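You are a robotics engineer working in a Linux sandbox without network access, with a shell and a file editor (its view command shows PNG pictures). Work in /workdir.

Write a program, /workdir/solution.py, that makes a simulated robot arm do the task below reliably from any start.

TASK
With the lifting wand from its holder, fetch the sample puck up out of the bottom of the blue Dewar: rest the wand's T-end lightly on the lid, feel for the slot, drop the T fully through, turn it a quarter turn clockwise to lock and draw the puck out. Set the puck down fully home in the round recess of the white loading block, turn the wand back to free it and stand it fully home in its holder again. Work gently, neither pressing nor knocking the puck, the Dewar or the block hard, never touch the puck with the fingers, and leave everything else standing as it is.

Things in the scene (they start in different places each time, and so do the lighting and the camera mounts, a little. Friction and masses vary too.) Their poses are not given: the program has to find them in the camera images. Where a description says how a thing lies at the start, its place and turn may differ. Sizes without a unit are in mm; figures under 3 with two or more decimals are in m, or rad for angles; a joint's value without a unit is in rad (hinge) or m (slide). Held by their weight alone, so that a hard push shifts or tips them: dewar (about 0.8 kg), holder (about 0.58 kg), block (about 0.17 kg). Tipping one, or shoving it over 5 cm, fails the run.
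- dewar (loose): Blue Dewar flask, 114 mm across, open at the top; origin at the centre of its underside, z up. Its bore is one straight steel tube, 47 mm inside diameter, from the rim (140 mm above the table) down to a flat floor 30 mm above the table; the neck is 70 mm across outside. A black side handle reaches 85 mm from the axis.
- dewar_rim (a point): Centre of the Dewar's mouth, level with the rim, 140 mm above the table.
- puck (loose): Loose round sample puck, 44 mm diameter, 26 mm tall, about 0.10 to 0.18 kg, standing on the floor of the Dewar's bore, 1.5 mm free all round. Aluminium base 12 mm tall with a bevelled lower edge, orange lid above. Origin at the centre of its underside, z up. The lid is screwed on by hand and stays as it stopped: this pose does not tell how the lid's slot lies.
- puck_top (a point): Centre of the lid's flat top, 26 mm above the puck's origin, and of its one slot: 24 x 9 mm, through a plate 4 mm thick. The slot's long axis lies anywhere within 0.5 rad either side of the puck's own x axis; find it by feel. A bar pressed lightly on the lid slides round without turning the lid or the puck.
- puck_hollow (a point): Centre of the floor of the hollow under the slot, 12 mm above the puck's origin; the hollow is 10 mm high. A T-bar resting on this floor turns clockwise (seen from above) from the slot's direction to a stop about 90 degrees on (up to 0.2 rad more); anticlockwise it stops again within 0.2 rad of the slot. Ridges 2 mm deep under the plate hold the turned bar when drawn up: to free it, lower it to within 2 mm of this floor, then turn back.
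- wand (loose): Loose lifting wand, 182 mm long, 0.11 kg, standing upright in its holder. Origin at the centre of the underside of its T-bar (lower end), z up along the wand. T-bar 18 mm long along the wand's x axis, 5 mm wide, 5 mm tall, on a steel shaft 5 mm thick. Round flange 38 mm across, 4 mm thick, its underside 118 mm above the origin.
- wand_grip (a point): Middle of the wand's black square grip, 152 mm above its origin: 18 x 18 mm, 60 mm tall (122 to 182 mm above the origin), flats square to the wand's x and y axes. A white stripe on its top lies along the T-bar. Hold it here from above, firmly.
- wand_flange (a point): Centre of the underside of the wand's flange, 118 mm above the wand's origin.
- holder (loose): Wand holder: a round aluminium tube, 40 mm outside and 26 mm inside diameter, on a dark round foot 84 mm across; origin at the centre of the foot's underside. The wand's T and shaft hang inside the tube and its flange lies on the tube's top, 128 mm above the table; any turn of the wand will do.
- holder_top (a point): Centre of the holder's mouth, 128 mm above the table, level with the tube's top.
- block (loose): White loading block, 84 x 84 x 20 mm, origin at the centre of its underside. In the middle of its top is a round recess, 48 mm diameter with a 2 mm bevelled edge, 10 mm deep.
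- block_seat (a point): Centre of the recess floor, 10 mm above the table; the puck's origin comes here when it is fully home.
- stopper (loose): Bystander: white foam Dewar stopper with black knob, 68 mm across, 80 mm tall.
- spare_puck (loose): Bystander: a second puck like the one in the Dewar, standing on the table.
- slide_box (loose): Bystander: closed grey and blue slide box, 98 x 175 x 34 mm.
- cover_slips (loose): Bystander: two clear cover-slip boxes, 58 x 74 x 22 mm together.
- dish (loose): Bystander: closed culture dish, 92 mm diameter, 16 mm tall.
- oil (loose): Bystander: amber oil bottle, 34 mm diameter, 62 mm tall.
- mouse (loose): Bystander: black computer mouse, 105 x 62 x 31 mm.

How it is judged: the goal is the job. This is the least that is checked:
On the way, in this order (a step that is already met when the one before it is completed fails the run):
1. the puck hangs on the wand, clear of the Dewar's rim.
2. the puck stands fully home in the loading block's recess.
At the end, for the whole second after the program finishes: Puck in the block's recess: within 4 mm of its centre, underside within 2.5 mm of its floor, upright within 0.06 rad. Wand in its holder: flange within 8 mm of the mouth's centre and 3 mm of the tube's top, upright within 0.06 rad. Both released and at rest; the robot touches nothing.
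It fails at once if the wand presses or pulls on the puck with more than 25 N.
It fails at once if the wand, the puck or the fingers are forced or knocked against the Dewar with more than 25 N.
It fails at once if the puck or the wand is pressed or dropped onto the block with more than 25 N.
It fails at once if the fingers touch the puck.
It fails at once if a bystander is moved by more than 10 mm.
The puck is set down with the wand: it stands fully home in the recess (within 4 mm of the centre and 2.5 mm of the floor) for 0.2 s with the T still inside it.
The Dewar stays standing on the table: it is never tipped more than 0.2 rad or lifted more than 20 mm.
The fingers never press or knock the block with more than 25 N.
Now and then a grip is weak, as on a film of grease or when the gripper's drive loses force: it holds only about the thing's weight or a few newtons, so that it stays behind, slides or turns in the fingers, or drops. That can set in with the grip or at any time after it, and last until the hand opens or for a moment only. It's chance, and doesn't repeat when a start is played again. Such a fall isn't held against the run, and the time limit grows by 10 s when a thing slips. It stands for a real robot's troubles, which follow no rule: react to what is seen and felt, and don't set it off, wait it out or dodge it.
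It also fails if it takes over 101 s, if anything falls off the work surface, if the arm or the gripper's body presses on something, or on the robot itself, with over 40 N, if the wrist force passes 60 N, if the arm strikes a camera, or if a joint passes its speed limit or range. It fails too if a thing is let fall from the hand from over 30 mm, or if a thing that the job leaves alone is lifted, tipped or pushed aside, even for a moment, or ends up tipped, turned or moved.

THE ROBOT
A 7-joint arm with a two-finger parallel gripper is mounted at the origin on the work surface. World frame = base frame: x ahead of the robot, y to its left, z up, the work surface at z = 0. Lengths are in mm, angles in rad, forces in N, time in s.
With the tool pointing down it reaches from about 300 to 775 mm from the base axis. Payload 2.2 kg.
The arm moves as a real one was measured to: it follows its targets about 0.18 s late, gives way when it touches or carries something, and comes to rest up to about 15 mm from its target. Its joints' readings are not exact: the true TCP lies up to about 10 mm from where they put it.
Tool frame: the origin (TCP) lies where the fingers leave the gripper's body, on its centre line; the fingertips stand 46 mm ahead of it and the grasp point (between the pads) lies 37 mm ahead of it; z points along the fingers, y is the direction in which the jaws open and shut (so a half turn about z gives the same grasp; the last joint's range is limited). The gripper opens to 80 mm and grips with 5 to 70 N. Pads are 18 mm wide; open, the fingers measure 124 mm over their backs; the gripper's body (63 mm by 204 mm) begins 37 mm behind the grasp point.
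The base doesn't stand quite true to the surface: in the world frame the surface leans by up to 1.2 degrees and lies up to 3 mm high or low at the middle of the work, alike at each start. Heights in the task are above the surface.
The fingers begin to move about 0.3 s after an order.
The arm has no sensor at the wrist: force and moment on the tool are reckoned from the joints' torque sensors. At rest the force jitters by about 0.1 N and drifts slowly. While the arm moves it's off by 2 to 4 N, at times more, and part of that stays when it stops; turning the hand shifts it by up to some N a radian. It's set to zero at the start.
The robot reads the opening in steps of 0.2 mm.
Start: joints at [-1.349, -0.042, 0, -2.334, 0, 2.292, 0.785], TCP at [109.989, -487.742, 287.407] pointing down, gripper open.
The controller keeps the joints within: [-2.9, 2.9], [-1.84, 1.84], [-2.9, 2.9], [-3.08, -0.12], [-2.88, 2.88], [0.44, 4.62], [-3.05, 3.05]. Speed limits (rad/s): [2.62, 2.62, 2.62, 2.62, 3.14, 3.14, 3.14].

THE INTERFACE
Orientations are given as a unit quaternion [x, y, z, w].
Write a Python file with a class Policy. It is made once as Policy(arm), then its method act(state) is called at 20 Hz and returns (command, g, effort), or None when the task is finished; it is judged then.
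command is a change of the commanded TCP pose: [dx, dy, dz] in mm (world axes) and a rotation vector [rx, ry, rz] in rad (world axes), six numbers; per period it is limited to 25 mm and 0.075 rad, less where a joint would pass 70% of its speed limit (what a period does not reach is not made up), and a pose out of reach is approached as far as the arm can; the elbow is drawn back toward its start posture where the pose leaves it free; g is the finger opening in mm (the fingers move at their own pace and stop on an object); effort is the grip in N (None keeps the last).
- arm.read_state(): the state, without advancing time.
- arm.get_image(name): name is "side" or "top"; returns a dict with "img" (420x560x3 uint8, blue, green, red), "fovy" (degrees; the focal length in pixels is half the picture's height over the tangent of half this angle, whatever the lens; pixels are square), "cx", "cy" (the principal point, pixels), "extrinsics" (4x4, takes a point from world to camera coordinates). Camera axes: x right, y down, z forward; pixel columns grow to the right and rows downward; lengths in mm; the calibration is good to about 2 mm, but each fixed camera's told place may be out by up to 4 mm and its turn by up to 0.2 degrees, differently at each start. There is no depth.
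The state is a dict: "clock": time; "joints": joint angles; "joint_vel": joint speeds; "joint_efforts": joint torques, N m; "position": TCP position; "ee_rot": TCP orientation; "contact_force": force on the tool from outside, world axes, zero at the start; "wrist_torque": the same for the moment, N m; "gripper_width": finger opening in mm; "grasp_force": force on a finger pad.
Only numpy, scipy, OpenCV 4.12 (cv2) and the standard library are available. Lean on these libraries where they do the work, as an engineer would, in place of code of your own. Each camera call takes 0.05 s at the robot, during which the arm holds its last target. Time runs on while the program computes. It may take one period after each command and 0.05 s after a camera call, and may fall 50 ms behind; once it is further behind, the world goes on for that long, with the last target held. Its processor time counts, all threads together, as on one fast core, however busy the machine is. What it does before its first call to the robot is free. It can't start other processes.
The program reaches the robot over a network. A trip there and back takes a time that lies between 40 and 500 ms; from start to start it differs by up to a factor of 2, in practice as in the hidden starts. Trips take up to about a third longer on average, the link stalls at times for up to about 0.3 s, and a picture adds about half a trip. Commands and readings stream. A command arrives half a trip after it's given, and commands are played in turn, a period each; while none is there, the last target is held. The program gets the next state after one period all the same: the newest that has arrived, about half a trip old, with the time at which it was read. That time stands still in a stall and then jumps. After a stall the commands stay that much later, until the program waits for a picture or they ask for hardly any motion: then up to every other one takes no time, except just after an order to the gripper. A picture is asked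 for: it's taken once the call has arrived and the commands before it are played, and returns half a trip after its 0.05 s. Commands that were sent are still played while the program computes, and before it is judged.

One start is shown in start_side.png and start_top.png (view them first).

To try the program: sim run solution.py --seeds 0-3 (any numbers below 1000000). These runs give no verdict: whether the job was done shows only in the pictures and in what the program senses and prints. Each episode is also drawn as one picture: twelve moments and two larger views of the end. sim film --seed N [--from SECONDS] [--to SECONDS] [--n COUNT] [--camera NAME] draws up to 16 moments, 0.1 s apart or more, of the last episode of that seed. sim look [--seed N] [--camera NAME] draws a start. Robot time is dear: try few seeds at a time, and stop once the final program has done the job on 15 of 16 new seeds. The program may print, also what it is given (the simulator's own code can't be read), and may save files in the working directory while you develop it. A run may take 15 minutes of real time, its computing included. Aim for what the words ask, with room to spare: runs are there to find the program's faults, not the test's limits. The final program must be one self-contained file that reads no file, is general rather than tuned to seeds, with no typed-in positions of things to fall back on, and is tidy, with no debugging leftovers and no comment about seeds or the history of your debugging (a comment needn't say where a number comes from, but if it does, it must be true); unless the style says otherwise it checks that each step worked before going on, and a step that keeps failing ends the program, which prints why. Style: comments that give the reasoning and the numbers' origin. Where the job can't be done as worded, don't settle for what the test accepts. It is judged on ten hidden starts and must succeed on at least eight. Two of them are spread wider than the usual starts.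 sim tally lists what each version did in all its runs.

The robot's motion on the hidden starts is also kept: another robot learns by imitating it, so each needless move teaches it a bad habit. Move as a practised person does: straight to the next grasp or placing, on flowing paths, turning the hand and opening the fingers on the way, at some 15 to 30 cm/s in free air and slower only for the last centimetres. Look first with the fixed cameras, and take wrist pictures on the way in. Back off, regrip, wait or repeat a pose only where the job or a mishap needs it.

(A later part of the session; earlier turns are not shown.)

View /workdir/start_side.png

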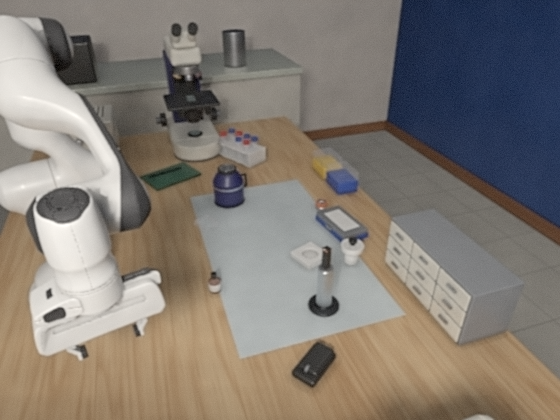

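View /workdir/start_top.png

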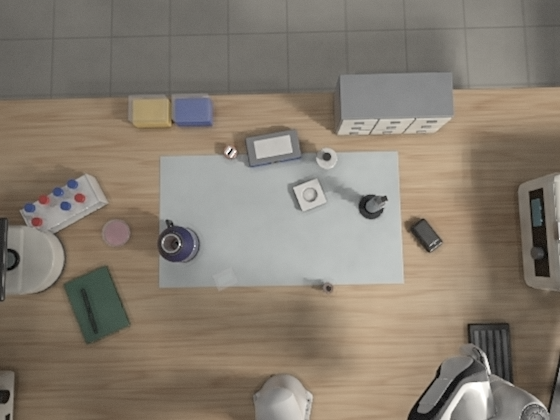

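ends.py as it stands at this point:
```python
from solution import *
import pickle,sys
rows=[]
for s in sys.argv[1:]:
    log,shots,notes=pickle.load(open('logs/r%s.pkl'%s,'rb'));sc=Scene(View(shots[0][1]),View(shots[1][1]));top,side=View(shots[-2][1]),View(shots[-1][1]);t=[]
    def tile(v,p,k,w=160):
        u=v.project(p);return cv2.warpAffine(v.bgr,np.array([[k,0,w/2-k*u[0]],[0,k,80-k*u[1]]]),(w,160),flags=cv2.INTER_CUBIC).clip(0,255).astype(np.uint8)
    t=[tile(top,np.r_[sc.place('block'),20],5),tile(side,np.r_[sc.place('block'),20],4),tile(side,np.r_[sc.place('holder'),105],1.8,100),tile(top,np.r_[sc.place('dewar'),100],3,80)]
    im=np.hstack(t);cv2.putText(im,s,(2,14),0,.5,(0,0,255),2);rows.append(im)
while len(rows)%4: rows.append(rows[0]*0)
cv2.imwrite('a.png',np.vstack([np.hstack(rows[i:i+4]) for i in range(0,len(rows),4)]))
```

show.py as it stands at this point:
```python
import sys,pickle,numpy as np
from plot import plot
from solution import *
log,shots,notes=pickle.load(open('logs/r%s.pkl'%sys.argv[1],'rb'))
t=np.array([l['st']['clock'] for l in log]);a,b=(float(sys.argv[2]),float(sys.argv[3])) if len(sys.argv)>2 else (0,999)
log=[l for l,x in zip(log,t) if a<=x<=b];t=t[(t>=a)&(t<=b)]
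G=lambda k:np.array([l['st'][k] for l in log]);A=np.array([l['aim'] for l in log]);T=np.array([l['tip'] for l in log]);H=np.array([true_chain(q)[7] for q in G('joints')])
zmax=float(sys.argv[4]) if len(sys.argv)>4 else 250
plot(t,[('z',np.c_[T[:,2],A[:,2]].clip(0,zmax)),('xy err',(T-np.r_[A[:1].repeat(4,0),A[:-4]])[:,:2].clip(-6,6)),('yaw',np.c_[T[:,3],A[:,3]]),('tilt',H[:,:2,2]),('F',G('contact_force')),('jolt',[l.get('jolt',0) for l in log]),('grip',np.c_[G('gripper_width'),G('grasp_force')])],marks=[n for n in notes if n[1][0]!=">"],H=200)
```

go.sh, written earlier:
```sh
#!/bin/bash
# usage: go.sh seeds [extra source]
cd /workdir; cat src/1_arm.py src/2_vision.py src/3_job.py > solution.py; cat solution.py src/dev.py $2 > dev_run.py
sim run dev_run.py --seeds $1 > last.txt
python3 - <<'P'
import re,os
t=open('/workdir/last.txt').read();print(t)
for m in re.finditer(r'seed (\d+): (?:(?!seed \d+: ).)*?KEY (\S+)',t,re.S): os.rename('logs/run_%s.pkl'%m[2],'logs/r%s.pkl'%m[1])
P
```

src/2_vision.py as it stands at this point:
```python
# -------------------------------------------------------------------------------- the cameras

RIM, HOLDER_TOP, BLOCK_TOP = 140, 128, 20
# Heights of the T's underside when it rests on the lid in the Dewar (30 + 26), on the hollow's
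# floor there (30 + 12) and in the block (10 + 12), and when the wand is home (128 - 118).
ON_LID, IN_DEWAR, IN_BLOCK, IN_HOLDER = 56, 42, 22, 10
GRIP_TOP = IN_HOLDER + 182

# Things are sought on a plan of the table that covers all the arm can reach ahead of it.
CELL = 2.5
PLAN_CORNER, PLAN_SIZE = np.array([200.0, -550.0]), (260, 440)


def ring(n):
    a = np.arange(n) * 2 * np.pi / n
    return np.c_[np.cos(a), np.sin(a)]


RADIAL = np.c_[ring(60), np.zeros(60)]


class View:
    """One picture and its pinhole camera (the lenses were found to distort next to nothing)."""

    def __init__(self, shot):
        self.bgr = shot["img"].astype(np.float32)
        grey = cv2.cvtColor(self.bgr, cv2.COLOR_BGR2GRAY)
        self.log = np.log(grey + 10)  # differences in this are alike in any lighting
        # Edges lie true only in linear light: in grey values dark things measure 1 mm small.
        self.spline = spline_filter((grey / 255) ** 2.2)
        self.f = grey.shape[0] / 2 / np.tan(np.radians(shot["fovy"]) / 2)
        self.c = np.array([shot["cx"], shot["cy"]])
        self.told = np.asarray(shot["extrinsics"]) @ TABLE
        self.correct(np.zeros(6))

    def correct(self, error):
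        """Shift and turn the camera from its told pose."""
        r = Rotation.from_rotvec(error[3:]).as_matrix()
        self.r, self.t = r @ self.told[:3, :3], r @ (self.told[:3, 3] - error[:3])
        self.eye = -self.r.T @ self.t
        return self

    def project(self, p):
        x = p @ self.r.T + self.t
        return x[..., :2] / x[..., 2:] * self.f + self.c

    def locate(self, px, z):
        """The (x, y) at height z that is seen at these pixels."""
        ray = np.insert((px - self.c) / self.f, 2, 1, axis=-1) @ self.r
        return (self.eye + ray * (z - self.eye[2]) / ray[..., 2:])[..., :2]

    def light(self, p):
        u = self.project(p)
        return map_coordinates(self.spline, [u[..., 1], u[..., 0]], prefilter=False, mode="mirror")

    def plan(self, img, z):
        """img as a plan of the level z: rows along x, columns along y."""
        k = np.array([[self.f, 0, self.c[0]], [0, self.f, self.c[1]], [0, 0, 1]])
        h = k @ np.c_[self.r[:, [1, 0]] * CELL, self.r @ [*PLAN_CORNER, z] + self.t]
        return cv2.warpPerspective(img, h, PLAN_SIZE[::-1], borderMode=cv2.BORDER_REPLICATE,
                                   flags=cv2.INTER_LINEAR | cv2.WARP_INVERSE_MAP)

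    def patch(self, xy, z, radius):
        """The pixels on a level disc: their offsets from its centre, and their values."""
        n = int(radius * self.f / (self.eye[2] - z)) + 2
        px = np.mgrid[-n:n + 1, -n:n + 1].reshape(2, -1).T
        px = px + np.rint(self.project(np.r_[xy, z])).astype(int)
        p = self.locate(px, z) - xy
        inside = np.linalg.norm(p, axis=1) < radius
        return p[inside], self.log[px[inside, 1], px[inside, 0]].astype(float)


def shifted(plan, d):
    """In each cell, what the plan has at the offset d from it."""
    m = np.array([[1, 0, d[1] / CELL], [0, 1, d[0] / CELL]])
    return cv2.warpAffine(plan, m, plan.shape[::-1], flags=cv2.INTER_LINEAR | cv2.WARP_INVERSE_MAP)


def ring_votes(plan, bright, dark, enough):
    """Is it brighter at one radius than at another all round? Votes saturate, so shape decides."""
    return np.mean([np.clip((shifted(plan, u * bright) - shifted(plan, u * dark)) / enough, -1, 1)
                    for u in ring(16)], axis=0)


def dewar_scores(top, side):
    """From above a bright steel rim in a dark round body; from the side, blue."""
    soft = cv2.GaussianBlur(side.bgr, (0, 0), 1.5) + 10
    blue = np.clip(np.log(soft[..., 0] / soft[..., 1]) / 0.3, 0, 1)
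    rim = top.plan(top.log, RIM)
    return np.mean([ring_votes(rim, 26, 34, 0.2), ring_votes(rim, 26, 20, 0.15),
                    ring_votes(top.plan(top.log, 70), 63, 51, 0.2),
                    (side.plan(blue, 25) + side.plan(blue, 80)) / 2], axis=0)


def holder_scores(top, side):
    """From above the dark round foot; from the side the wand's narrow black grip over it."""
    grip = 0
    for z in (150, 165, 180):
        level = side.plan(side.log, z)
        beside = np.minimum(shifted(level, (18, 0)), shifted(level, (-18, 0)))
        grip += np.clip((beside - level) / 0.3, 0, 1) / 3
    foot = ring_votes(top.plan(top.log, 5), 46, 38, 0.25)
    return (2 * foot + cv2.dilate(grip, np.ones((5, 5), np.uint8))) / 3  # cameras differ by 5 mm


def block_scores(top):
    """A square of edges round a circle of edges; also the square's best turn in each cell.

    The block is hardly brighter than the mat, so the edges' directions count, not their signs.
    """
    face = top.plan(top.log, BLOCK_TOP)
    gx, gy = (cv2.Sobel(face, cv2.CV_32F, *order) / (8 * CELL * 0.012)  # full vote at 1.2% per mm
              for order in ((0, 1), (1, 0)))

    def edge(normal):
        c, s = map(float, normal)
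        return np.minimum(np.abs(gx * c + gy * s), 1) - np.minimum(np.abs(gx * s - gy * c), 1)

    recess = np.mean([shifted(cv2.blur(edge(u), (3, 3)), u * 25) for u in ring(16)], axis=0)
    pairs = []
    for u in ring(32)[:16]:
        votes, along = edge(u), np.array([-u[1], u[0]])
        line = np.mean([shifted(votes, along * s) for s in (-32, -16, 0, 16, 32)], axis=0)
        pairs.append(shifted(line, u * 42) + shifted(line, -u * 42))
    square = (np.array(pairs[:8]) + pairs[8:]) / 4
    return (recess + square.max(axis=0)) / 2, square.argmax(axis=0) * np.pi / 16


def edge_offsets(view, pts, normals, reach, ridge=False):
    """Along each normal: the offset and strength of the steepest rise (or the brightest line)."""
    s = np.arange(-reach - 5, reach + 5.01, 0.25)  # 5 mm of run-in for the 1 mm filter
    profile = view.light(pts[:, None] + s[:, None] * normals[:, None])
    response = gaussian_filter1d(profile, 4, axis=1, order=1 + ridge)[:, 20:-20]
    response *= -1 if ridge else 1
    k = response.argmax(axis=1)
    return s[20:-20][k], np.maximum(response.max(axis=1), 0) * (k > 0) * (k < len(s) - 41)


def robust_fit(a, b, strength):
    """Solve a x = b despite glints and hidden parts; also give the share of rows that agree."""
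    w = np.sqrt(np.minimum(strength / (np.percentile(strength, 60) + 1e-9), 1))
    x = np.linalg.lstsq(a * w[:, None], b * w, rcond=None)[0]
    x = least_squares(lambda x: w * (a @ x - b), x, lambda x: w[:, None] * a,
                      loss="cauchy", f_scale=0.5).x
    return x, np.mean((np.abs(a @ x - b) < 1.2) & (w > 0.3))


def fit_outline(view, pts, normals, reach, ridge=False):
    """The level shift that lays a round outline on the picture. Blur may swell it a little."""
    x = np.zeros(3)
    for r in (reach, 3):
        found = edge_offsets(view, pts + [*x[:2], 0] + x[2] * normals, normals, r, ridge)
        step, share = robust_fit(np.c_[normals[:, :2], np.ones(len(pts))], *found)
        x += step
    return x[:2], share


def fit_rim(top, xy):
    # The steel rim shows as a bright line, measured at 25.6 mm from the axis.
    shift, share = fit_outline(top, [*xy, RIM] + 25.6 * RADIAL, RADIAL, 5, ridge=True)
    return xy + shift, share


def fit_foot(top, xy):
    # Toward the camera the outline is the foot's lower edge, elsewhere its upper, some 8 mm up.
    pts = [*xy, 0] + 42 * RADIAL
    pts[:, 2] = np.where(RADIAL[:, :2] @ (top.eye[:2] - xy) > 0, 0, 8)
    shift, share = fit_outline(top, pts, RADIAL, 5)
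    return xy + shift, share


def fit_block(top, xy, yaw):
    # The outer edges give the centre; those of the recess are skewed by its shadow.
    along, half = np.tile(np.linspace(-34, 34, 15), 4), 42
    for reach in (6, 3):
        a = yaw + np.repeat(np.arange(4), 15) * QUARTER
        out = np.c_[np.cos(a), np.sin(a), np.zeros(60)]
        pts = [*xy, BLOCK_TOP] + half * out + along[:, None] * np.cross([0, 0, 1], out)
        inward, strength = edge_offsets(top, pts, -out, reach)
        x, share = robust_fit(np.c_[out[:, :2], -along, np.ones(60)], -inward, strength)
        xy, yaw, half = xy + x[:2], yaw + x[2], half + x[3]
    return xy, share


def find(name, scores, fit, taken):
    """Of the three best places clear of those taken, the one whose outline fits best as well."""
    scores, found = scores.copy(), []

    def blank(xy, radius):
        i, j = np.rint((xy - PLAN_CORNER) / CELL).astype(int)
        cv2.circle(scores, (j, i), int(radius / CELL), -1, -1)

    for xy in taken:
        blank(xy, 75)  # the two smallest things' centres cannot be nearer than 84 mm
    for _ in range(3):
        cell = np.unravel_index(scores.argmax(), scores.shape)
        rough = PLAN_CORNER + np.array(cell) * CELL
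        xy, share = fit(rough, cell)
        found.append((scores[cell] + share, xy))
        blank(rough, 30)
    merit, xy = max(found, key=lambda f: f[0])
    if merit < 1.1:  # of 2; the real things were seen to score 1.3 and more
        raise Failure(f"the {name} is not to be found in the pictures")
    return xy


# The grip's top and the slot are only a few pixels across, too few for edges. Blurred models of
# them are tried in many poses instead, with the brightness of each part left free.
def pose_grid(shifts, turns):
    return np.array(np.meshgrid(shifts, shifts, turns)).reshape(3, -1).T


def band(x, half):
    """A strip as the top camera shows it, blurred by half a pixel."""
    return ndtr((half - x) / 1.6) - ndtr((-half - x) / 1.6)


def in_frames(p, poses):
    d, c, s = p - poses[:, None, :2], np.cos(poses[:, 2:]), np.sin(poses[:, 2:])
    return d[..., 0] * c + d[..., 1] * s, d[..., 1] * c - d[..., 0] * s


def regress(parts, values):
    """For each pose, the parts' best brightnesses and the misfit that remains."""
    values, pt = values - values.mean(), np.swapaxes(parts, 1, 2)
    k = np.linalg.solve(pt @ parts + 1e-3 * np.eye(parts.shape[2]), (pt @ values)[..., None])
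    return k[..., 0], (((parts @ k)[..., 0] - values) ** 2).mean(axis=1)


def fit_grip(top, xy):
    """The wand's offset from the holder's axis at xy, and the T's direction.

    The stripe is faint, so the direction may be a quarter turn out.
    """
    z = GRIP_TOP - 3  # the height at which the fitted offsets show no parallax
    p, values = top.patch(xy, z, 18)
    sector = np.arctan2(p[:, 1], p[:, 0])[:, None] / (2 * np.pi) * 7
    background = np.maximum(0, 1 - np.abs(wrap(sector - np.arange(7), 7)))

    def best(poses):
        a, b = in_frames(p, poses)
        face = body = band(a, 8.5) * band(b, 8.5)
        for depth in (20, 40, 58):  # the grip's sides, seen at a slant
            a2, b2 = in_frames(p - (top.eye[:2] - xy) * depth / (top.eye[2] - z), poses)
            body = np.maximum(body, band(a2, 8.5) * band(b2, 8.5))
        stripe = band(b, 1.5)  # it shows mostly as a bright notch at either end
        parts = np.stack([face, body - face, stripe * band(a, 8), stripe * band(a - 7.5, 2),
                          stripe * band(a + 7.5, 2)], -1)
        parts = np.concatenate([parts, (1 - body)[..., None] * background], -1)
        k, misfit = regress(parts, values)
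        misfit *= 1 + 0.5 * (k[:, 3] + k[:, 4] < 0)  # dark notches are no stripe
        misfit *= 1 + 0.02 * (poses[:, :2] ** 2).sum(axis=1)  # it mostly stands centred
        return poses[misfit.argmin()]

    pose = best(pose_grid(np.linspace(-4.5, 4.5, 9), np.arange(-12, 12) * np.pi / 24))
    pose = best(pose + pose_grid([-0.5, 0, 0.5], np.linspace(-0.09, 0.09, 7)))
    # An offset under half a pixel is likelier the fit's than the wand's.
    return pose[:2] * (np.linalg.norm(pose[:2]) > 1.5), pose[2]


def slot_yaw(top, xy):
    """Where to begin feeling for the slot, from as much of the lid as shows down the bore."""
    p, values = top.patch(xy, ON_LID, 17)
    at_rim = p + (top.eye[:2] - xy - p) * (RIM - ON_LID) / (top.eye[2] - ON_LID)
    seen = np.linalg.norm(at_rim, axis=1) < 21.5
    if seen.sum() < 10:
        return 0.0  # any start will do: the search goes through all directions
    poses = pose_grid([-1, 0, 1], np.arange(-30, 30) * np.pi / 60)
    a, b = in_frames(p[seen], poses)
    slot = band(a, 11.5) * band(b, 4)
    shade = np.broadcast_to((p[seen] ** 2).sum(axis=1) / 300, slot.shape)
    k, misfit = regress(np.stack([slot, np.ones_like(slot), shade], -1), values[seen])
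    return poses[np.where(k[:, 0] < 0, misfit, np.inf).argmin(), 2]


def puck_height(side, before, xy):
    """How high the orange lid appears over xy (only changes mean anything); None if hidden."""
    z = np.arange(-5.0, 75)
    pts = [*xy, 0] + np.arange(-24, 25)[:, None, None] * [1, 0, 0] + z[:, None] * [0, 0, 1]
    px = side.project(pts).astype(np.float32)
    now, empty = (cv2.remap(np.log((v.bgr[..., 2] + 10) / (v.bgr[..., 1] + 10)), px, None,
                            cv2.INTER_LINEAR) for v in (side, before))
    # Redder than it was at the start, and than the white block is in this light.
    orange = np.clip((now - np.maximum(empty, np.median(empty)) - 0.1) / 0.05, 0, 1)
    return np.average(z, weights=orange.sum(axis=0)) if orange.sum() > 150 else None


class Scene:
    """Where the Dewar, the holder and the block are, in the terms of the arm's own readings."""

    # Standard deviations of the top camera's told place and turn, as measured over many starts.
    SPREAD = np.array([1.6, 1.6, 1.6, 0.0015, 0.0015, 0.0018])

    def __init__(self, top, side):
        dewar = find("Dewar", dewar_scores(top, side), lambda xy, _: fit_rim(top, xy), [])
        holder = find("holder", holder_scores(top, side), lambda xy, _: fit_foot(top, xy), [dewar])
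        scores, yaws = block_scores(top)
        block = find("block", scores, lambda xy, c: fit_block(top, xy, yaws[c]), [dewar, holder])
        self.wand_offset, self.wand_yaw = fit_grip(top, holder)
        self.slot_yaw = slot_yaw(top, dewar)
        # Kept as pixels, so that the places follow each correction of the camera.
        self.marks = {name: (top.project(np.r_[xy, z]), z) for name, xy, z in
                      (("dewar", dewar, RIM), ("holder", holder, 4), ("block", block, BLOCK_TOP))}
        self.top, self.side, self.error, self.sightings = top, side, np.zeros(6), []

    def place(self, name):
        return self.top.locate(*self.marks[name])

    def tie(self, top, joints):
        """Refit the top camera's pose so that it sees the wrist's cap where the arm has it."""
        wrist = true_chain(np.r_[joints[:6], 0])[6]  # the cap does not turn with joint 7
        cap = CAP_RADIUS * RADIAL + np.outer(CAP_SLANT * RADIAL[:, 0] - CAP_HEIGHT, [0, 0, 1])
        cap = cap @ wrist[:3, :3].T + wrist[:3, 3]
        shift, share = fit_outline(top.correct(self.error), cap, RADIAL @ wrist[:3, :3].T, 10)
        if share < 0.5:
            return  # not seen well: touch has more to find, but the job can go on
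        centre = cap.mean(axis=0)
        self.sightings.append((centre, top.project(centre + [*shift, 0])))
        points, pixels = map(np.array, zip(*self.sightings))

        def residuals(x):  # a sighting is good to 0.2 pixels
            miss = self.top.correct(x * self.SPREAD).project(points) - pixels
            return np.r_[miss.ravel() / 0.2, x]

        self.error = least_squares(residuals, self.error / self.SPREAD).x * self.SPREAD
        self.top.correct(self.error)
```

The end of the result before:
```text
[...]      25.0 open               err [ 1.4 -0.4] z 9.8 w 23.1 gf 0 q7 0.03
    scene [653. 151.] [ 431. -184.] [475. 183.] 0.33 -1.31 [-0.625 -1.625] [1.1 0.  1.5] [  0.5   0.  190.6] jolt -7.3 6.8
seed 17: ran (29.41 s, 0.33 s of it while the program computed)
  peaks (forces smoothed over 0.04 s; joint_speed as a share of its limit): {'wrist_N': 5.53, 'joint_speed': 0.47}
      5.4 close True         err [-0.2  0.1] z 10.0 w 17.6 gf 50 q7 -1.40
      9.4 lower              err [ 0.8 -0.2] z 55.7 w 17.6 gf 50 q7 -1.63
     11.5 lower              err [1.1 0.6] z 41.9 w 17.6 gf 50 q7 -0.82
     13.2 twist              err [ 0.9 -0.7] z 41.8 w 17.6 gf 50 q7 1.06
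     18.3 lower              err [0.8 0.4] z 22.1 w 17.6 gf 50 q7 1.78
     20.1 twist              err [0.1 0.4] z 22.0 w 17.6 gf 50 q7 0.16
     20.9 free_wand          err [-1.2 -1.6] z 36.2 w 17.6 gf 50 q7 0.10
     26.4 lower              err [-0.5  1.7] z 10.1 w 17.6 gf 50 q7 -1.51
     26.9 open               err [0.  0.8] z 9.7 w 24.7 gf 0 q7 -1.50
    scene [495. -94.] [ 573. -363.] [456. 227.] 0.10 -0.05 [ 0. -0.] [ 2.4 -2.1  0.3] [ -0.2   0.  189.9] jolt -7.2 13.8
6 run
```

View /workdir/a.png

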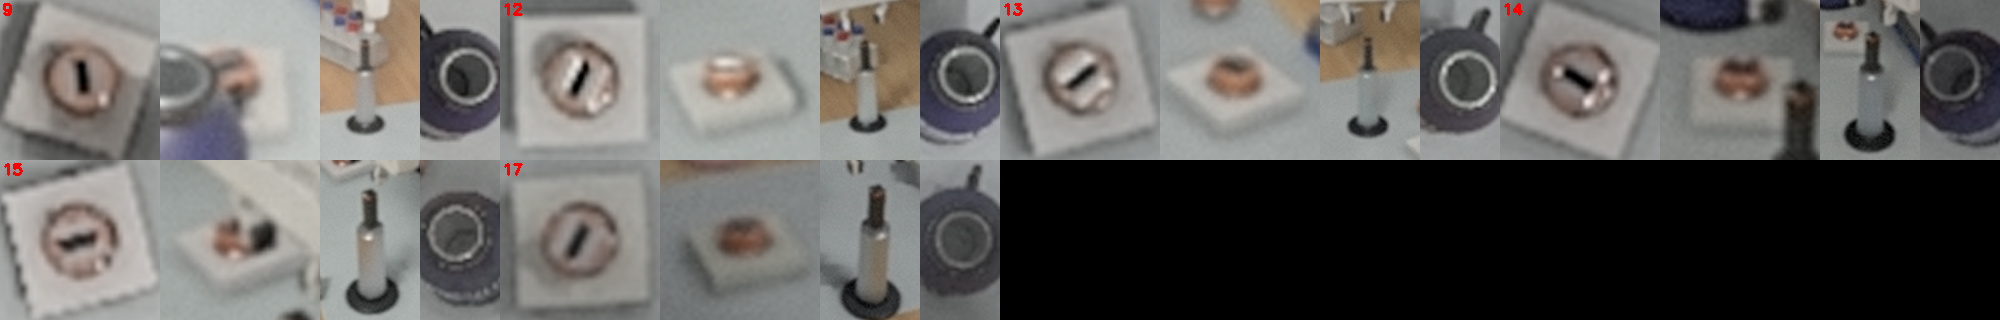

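```bash
cd /workdir; python3 - <<'E'
s=open('src/2_vision.py').read()
s=s.replace("""        misfit *= 1 + 0.02 * (poses[:, :2] ** 2).sum(axis=1)  # it mostly stands centred
""","""        # Near ties go to how the wand mostly stands: centred, with its T more along x than y.
        misfit *= 1 + 0.02 * (poses[:, :2] ** 2).sum(axis=1) + 0.1 * np.sin(poses[:, 2]) ** 2
""");open('src/2_vision.py','w').write(s)
E
cat > src/inj.py <<'E'
Dev = Policy
class Policy(Dev):
    fake = False; phase = ''; done = set()
    def once(self, k):
        if k in FAULTS and k not in self.done: self.done.add(k); print('   INJECT', k); return True
    def act(self, st):
        st = dict(st)
        if self.fake and st['grasp_force'] == 0: self.fake = False
        if self.fake: st['grasp_force'] *= .7
        if self.loose: st['grasp_force'] = 50.
        return super().act(st)
    loose = 0
    def inject(self, r):
        z = self.aim[2]
        if self.phase == 'hook' and 12 < z and self.once('weak_holder'): self.fake = True
        if self.phase == 'hook' and z > 170 and self.once('weak_air'): self.fake = True
        if self.phase == 'seat' and z > 45 and self.once('weak_dewar'): self.fake = True
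        if self.phase == 'seat' and z > 185 and self.once('weak_carry'): self.fake = True
        if self.phase == 'hook' and self.once('stay_holder'): self.loose = 60
        if self.phase == 'seat' and self.once('stay_dewar'): self.loose = 85
        if self.loose:
            if z < self.loose: return r[0], 18.6, r[2]
            if self.state['gripper_width'] < 12: self.loose = 0
        return r
    def plan_turns(self):
        if self.once('yaw'): self.scene.wand_yaw -= .4
        super().plan_turns()
    def bias(self, n, d):
        px, z = self.scene.marks[n]; self.scene.marks[n] = (px + d, z)
    def hook_puck(self):
        self.phase = 'hook'
        if self.once('off_dewar'): self.bias('dewar', np.array([1.1, .5]))
        if self.once('long_lid'): self.rebase(np.array([0, 0, 15.]))
        return (yield from super().hook_puck())
    def twist(self, a):
        if a < 0 and self.once('no_lock'): a = -.05
        if a > 0 and self.once('snag'): a -= .4
        return (yield from super().twist(a))
    def seat_puck(self):
        self.phase = 'seat'
        if self.once('off_block'): self.bias('block', np.array([1.4, -1.4]))
        return (yield from super().seat_puck())
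    def feel_in(self, xy, seat, lift):
        if seat == IN_BLOCK and self.once('long_block'): self.rebase(np.array([0, 0, 8.]))
        return (yield from super().feel_in(xy, seat, lift))
    def return_wand(self):
        self.phase = 'ret'
        if self.once('off_holder'): self.home = self.home + [5.5, 3]
        return (yield from super().return_wand())
E
inj(){ (echo "FAULTS='$2'.split()"; cat src/inj.py) > src/_i.py; ./go.sh $1 src/_i.py | grep -v -E "KEY|drawn|printed|1 run"; }; declare -f inj > inj.sh
inj 1 "weak_holder weak_air off_block off_holder"; inj 5 "yaw stay_holder stay_dewar"; inj 7 "off_dewar long_lid snag weak_carry"; inj 8 "no_lock long_block"; python3 ends.py 1 5 7 8
```

View /workdir/a.png

```text
seed 1: ran (33.57 s, 0.38 s of it while the program computed)
  peaks (forces smoothed over 0.04 s; joint_speed as a share of its limit): {'wrist_N': 6.12, 'joint_speed': 0.46}
      5.2 close True         err [-0.5  0. ] z 10.6 w 17.9 gf 50 q7 -0.86
       INJECT weak_holder
      5.4 WEAK               err [-0.   0.1] z 10.0 w 17.9 gf 35 q7 -0.87
      6.9 lower              err [ 1.1 -0.8] z 9.9 w 17.6 gf 49 q7 -0.88
      7.4 open               err [ 0.5 -0.2] z 8.9 w 22.2 gf 0 q7 -0.88
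      8.2 lower              err [ 1.4 -1. ] z -0.3 w 22.7 gf 0 q7 -0.88
      8.8 close True         err [ 1.5 -1. ] z -0.3 w 17.6 gf 50 q7 -0.89
       INJECT weak_air
      9.7 WEAK               err [  1.6 -11. ] z 147.3 w 17.6 gf 35 q7 -0.90
     13.1 lower              err [1.  0.8] z 55.9 w 17.6 gf 49 q7 -1.46
     15.0 lower              err [-0.1  0.7] z 42.0 w 17.6 gf 49 q7 -0.71
     15.0 feel_for_slot      err [-0.1  0.7] z 42.0 w 17.6 gf 49 q7 -0.71
     16.7 twist              err [ 0.6 -0.4] z 41.9 w 17.6 gf 49 q7 1.18
     17.3 open               err [ 0.8 -0.8] z 41.9 w 22.2 gf 0 q7 1.22
     17.9 lower              err [ 0.7 -0.8] z 41.9 w 22.7 gf 0 q7 1.21
     18.5 close True         err [ 0.  -1.2] z 41.9 w 17.6 gf 50 q7 1.21
       INJECT off_block
     22.9 lower              err [-0.2  0.5] z 22.2 w 17.6 gf 50 q7 1.10
     22.9 feel_in True       err [-0.2  0.5] z 22.2 w 17.6 gf 50 q7 1.10
          puck height 21.62402949201225
     24.7 twist              err [0.3 1.6] z 22.0 w 17.6 gf 50 q7 -0.46
          puck height 21.048159936552956
     25.7 free_wand          err [-1.2  0.2] z 35.8 w 17.6 gf 50 q7 -0.50
       INJECT off_holder
     30.4 lower              err [-0.8  0.2] z 10.0 w 17.6 gf 50 q7 -0.92
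     30.9 open               err [-0. -0.] z 10.1 w 22.4 gf 0 q7 -0.92
    scene [463. 141.] [ 478. -264.] [618. 122.] -0.39 0.26 [ 0. -0.] [ 3.2 -1.6 -0.3] [  0.2  -0.  180.4] jolt -9.1 7.9

seed 5: ran (21.12 s, 0.33 s of it while the program computed)
  peaks (forces smoothed over 0.04 s; joint_speed as a share of its limit): {'wrist_N': 6.54, 'joint_speed': 0.46}
       INJECT yaw
      5.8 close True         err [ 0.4 -0.1] z 10.2 w 20.8 gf 50 q7 0.34
      6.3 open               err [ 0.1 -0.1] z 10.2 w 27.0 gf 0 q7 0.33
      7.4 close True         err [ 0.1 -0.3] z 9.9 w 18.3 gf 50 q7 0.11
       INJECT stay_holder
     11.7 lower              err [ 2.2 -0.9] z 45.9 w 18.5 gf 50 q7 -1.25
     11.9 WEAK               err [ 2.4 -0.7] z 45.9 w 18.5 gf 0 q7 -1.25
     15.4 lower              err [ 0.9 -0.4] z -6.3 w 18.5 gf 50 q7 -0.57
     15.4 feel_for_slot      err [ 0.9 -0.4] z -6.3 w 18.5 gf 50 q7 -0.57
     17.3 twist              err [-0.1 -0.3] z -7.0 w 18.5 gf 50 q7 1.28
    Stopped at 19.3 s: the fingers do not open.
    scene [ 529. -239.] [623.   1.] [520. 163.] -1.05 -0.68 [0. 0.] [ 0.3 -0.5 -0.5] [  0.1  -0.  189.9] jolt -6.0 5.1

seed 7: ran (44.29 s, 0.38 s of it while the program computed)
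  peaks (forces smoothed over 0.04 s; joint_speed as a share of its limit): {'wrist_N': 9.97, 'joint_speed': 0.45}
      6.3 close True         err [-0.4 -0.6] z 9.9 w 17.6 gf 50 q7 1.35
       INJECT off_dewar
       INJECT long_lid
     11.3 lower              err [ 2.7 -0.3] z 70.7 w 17.6 gf 50 q7 -0.47
     20.0 lower              err [-0.3 -0. ] z 56.9 w 17.6 gf 50 q7 0.06
     20.0 feel_for_slot      err [-0.3 -0. ] z 56.9 w 17.6 gf 50 q7 0.06
     21.8 twist              err [-0.8 -0.2] z 56.9 w 17.6 gf 50 q7 1.89
     22.4 open               err [-0.5  0.8] z 56.2 w 22.0 gf 0 q7 1.95
     23.9 lower              err [ 2.1 -0.5] z 47.4 w 22.7 gf 0 q7 1.97
     24.6 close True         err [ 0.9 -0.3] z 47.4 w 17.6 gf 50 q7 1.99
       INJECT weak_carry
     26.0 WEAK               err [-0.9 -9.2] z 159.9 w 17.6 gf 35 q7 2.01
     29.4 lower              err [-0.1 -0.2] z 22.3 w 17.6 gf 49 q7 2.39
     29.4 feel_in True       err [-0.1 -0.2] z 22.3 w 17.6 gf 49 q7 2.39
     30.0 open               err [ 0.4 -0.3] z 22.1 w 22.0 gf 0 q7 2.39
     30.7 lower              err [ 0.4 -0.5] z 22.0 w 22.7 gf 0 q7 2.39
     31.4 close True         err [ 0.2 -0.9] z 22.1 w 17.6 gf 50 q7 2.39
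          puck height 22.545588900559203
       INJECT snag
     32.9 twist              err [1.  0.5] z 22.1 w 17.6 gf 50 q7 1.20
          puck height 31.27353103905558
     35.0 lower              err [ 0.8 -0.3] z 22.0 w 17.6 gf 50 q7 1.15
     35.7 twist              err [1.4 1.5] z 22.1 w 17.6 gf 50 q7 0.63
          puck height 21.947919092821962
     36.7 free_wand          err [-0.7 -0.6] z 36.6 w 17.6 gf 50 q7 0.59
     41.0 lower              err [ 1.  -0.2] z 10.1 w 17.6 gf 50 q7 1.30
     41.6 open               err [ 1.3 -0.3] z 10.0 w 24.7 gf 0 q7 1.30
    scene [ 608. -229.] [503. 229.] [615.  -8.] -0.06 0.16 [-0.  0.] [-0.6 -1.1  0.7] [  0.3  -0.  180.4] jolt -8.2 9.5

seed 8: ran (32.08 s, 0.34 s of it while the program computed)
  peaks (forces smoothed over 0.04 s; joint_speed as a share of its limit): {'wrist_N': 16.66, 'joint_speed': 0.44}
      5.3 close True         err [ 0.1 -0.3] z 10.1 w 17.6 gf 50 q7 -0.88
      5.4 WEAK               err [-0. -0.] z 10.0 w 17.9 gf 28 q7 -0.88
      7.6 lower              err [ 0.6 -0.9] z 0.1 w 18.1 gf 4 q7 -0.89
      8.2 open               err [ 0.9 -0.8] z 0.1 w 22.2 gf 0 q7 -0.90
      8.2 lower              err [ 0.9 -0.8] z 0.1 w 22.4 gf 0 q7 -0.90
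      8.8 close True         err [ 0.7 -0.7] z 0.1 w 17.6 gf 50 q7 -0.90
     12.8 lower              err [-0.4  0.3] z 55.9 w 17.6 gf 50 q7 -1.74
     14.8 lower              err [0.  0.2] z 42.1 w 17.6 gf 50 q7 -0.96
     14.8 feel_for_slot      err [0.  0.2] z 42.1 w 17.6 gf 50 q7 -0.96
       INJECT no_lock
     15.2 twist              err [ 1.1 -0. ] z 42.2 w 17.6 gf 50 q7 -0.95
       INJECT long_block
     20.6 lower              err [ 0.8 -0.3] z 18.1 w 17.6 gf 50 q7 -0.66
     20.6 feel_in True       err [ 0.8 -0.3] z 18.1 w 17.6 gf 50 q7 -0.66
          puck height None
     22.5 twist              err [-0.3  0.2] z 22.0 w 17.6 gf 50 q7 -2.24
     23.3 free_wand          err [-2.7 -1.3] z 32.0 w 17.6 gf 50 q7 -2.28
     28.7 lower              err [ 2.  -1.1] z 21.7 w 17.6 gf 50 q7 -0.94
     29.4 open               err [ 0.7 -0.2] z 21.8 w 25.4 gf 0 q7 -0.94
    scene [438.  19.] [ 449. -317.] [581. 155.] -0.49 0.26 [0. 0.] [-0.7  0.6  1.3] [  0.2  -0.  168.5] jolt -8.7 9.1
```

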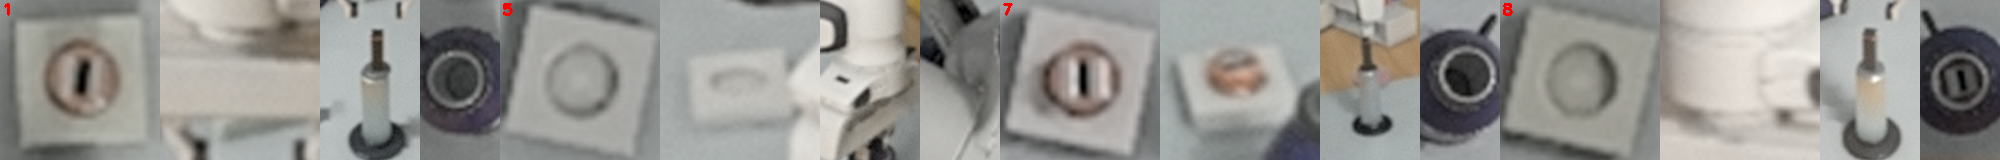

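```bash
cd /workdir; python3 show.py 8 4.5 30 150
```

View /workdir/p.png

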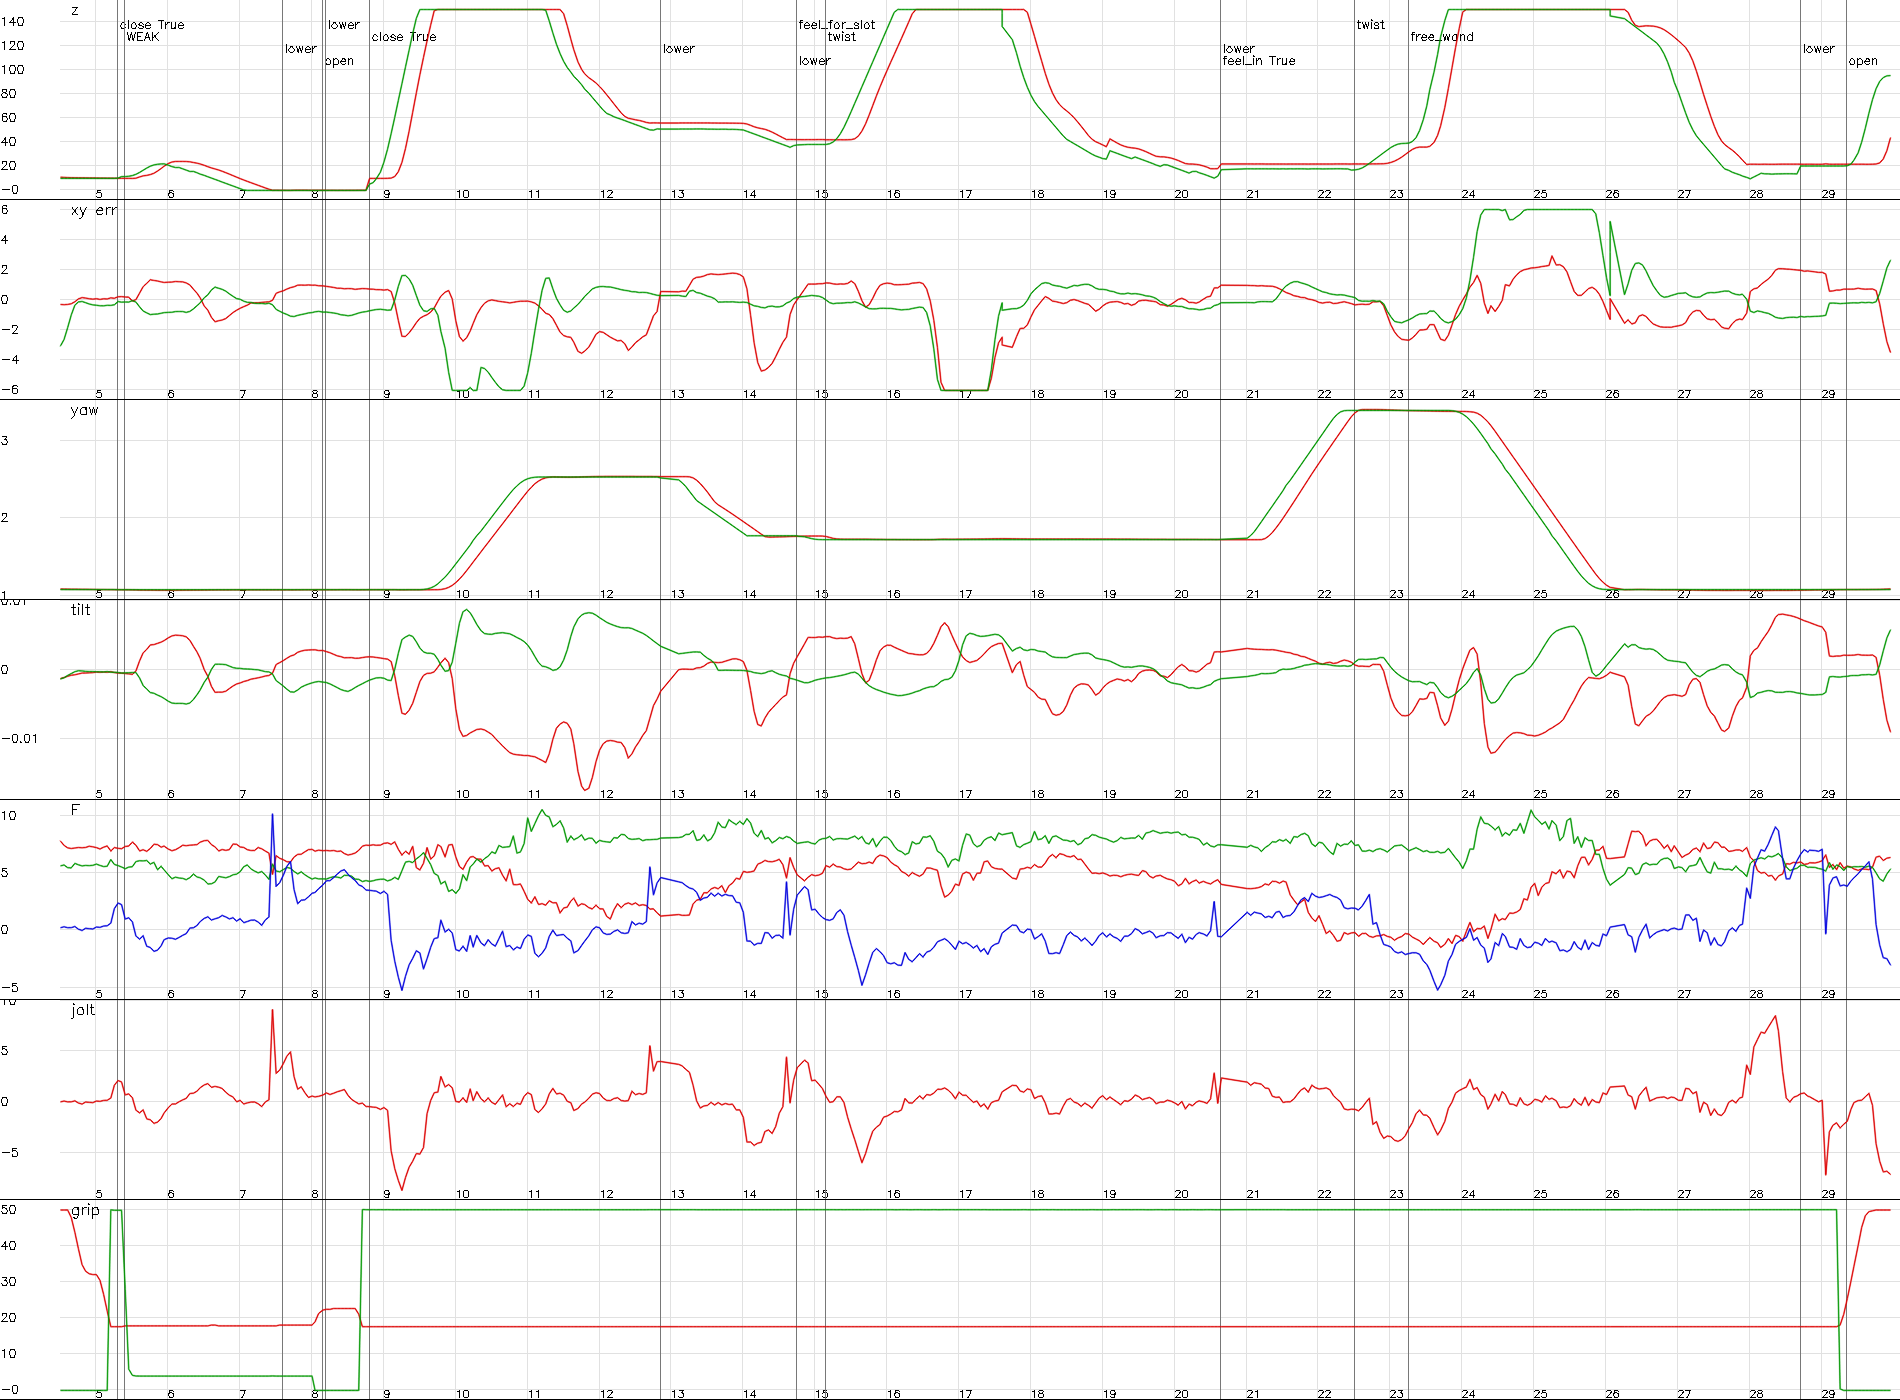

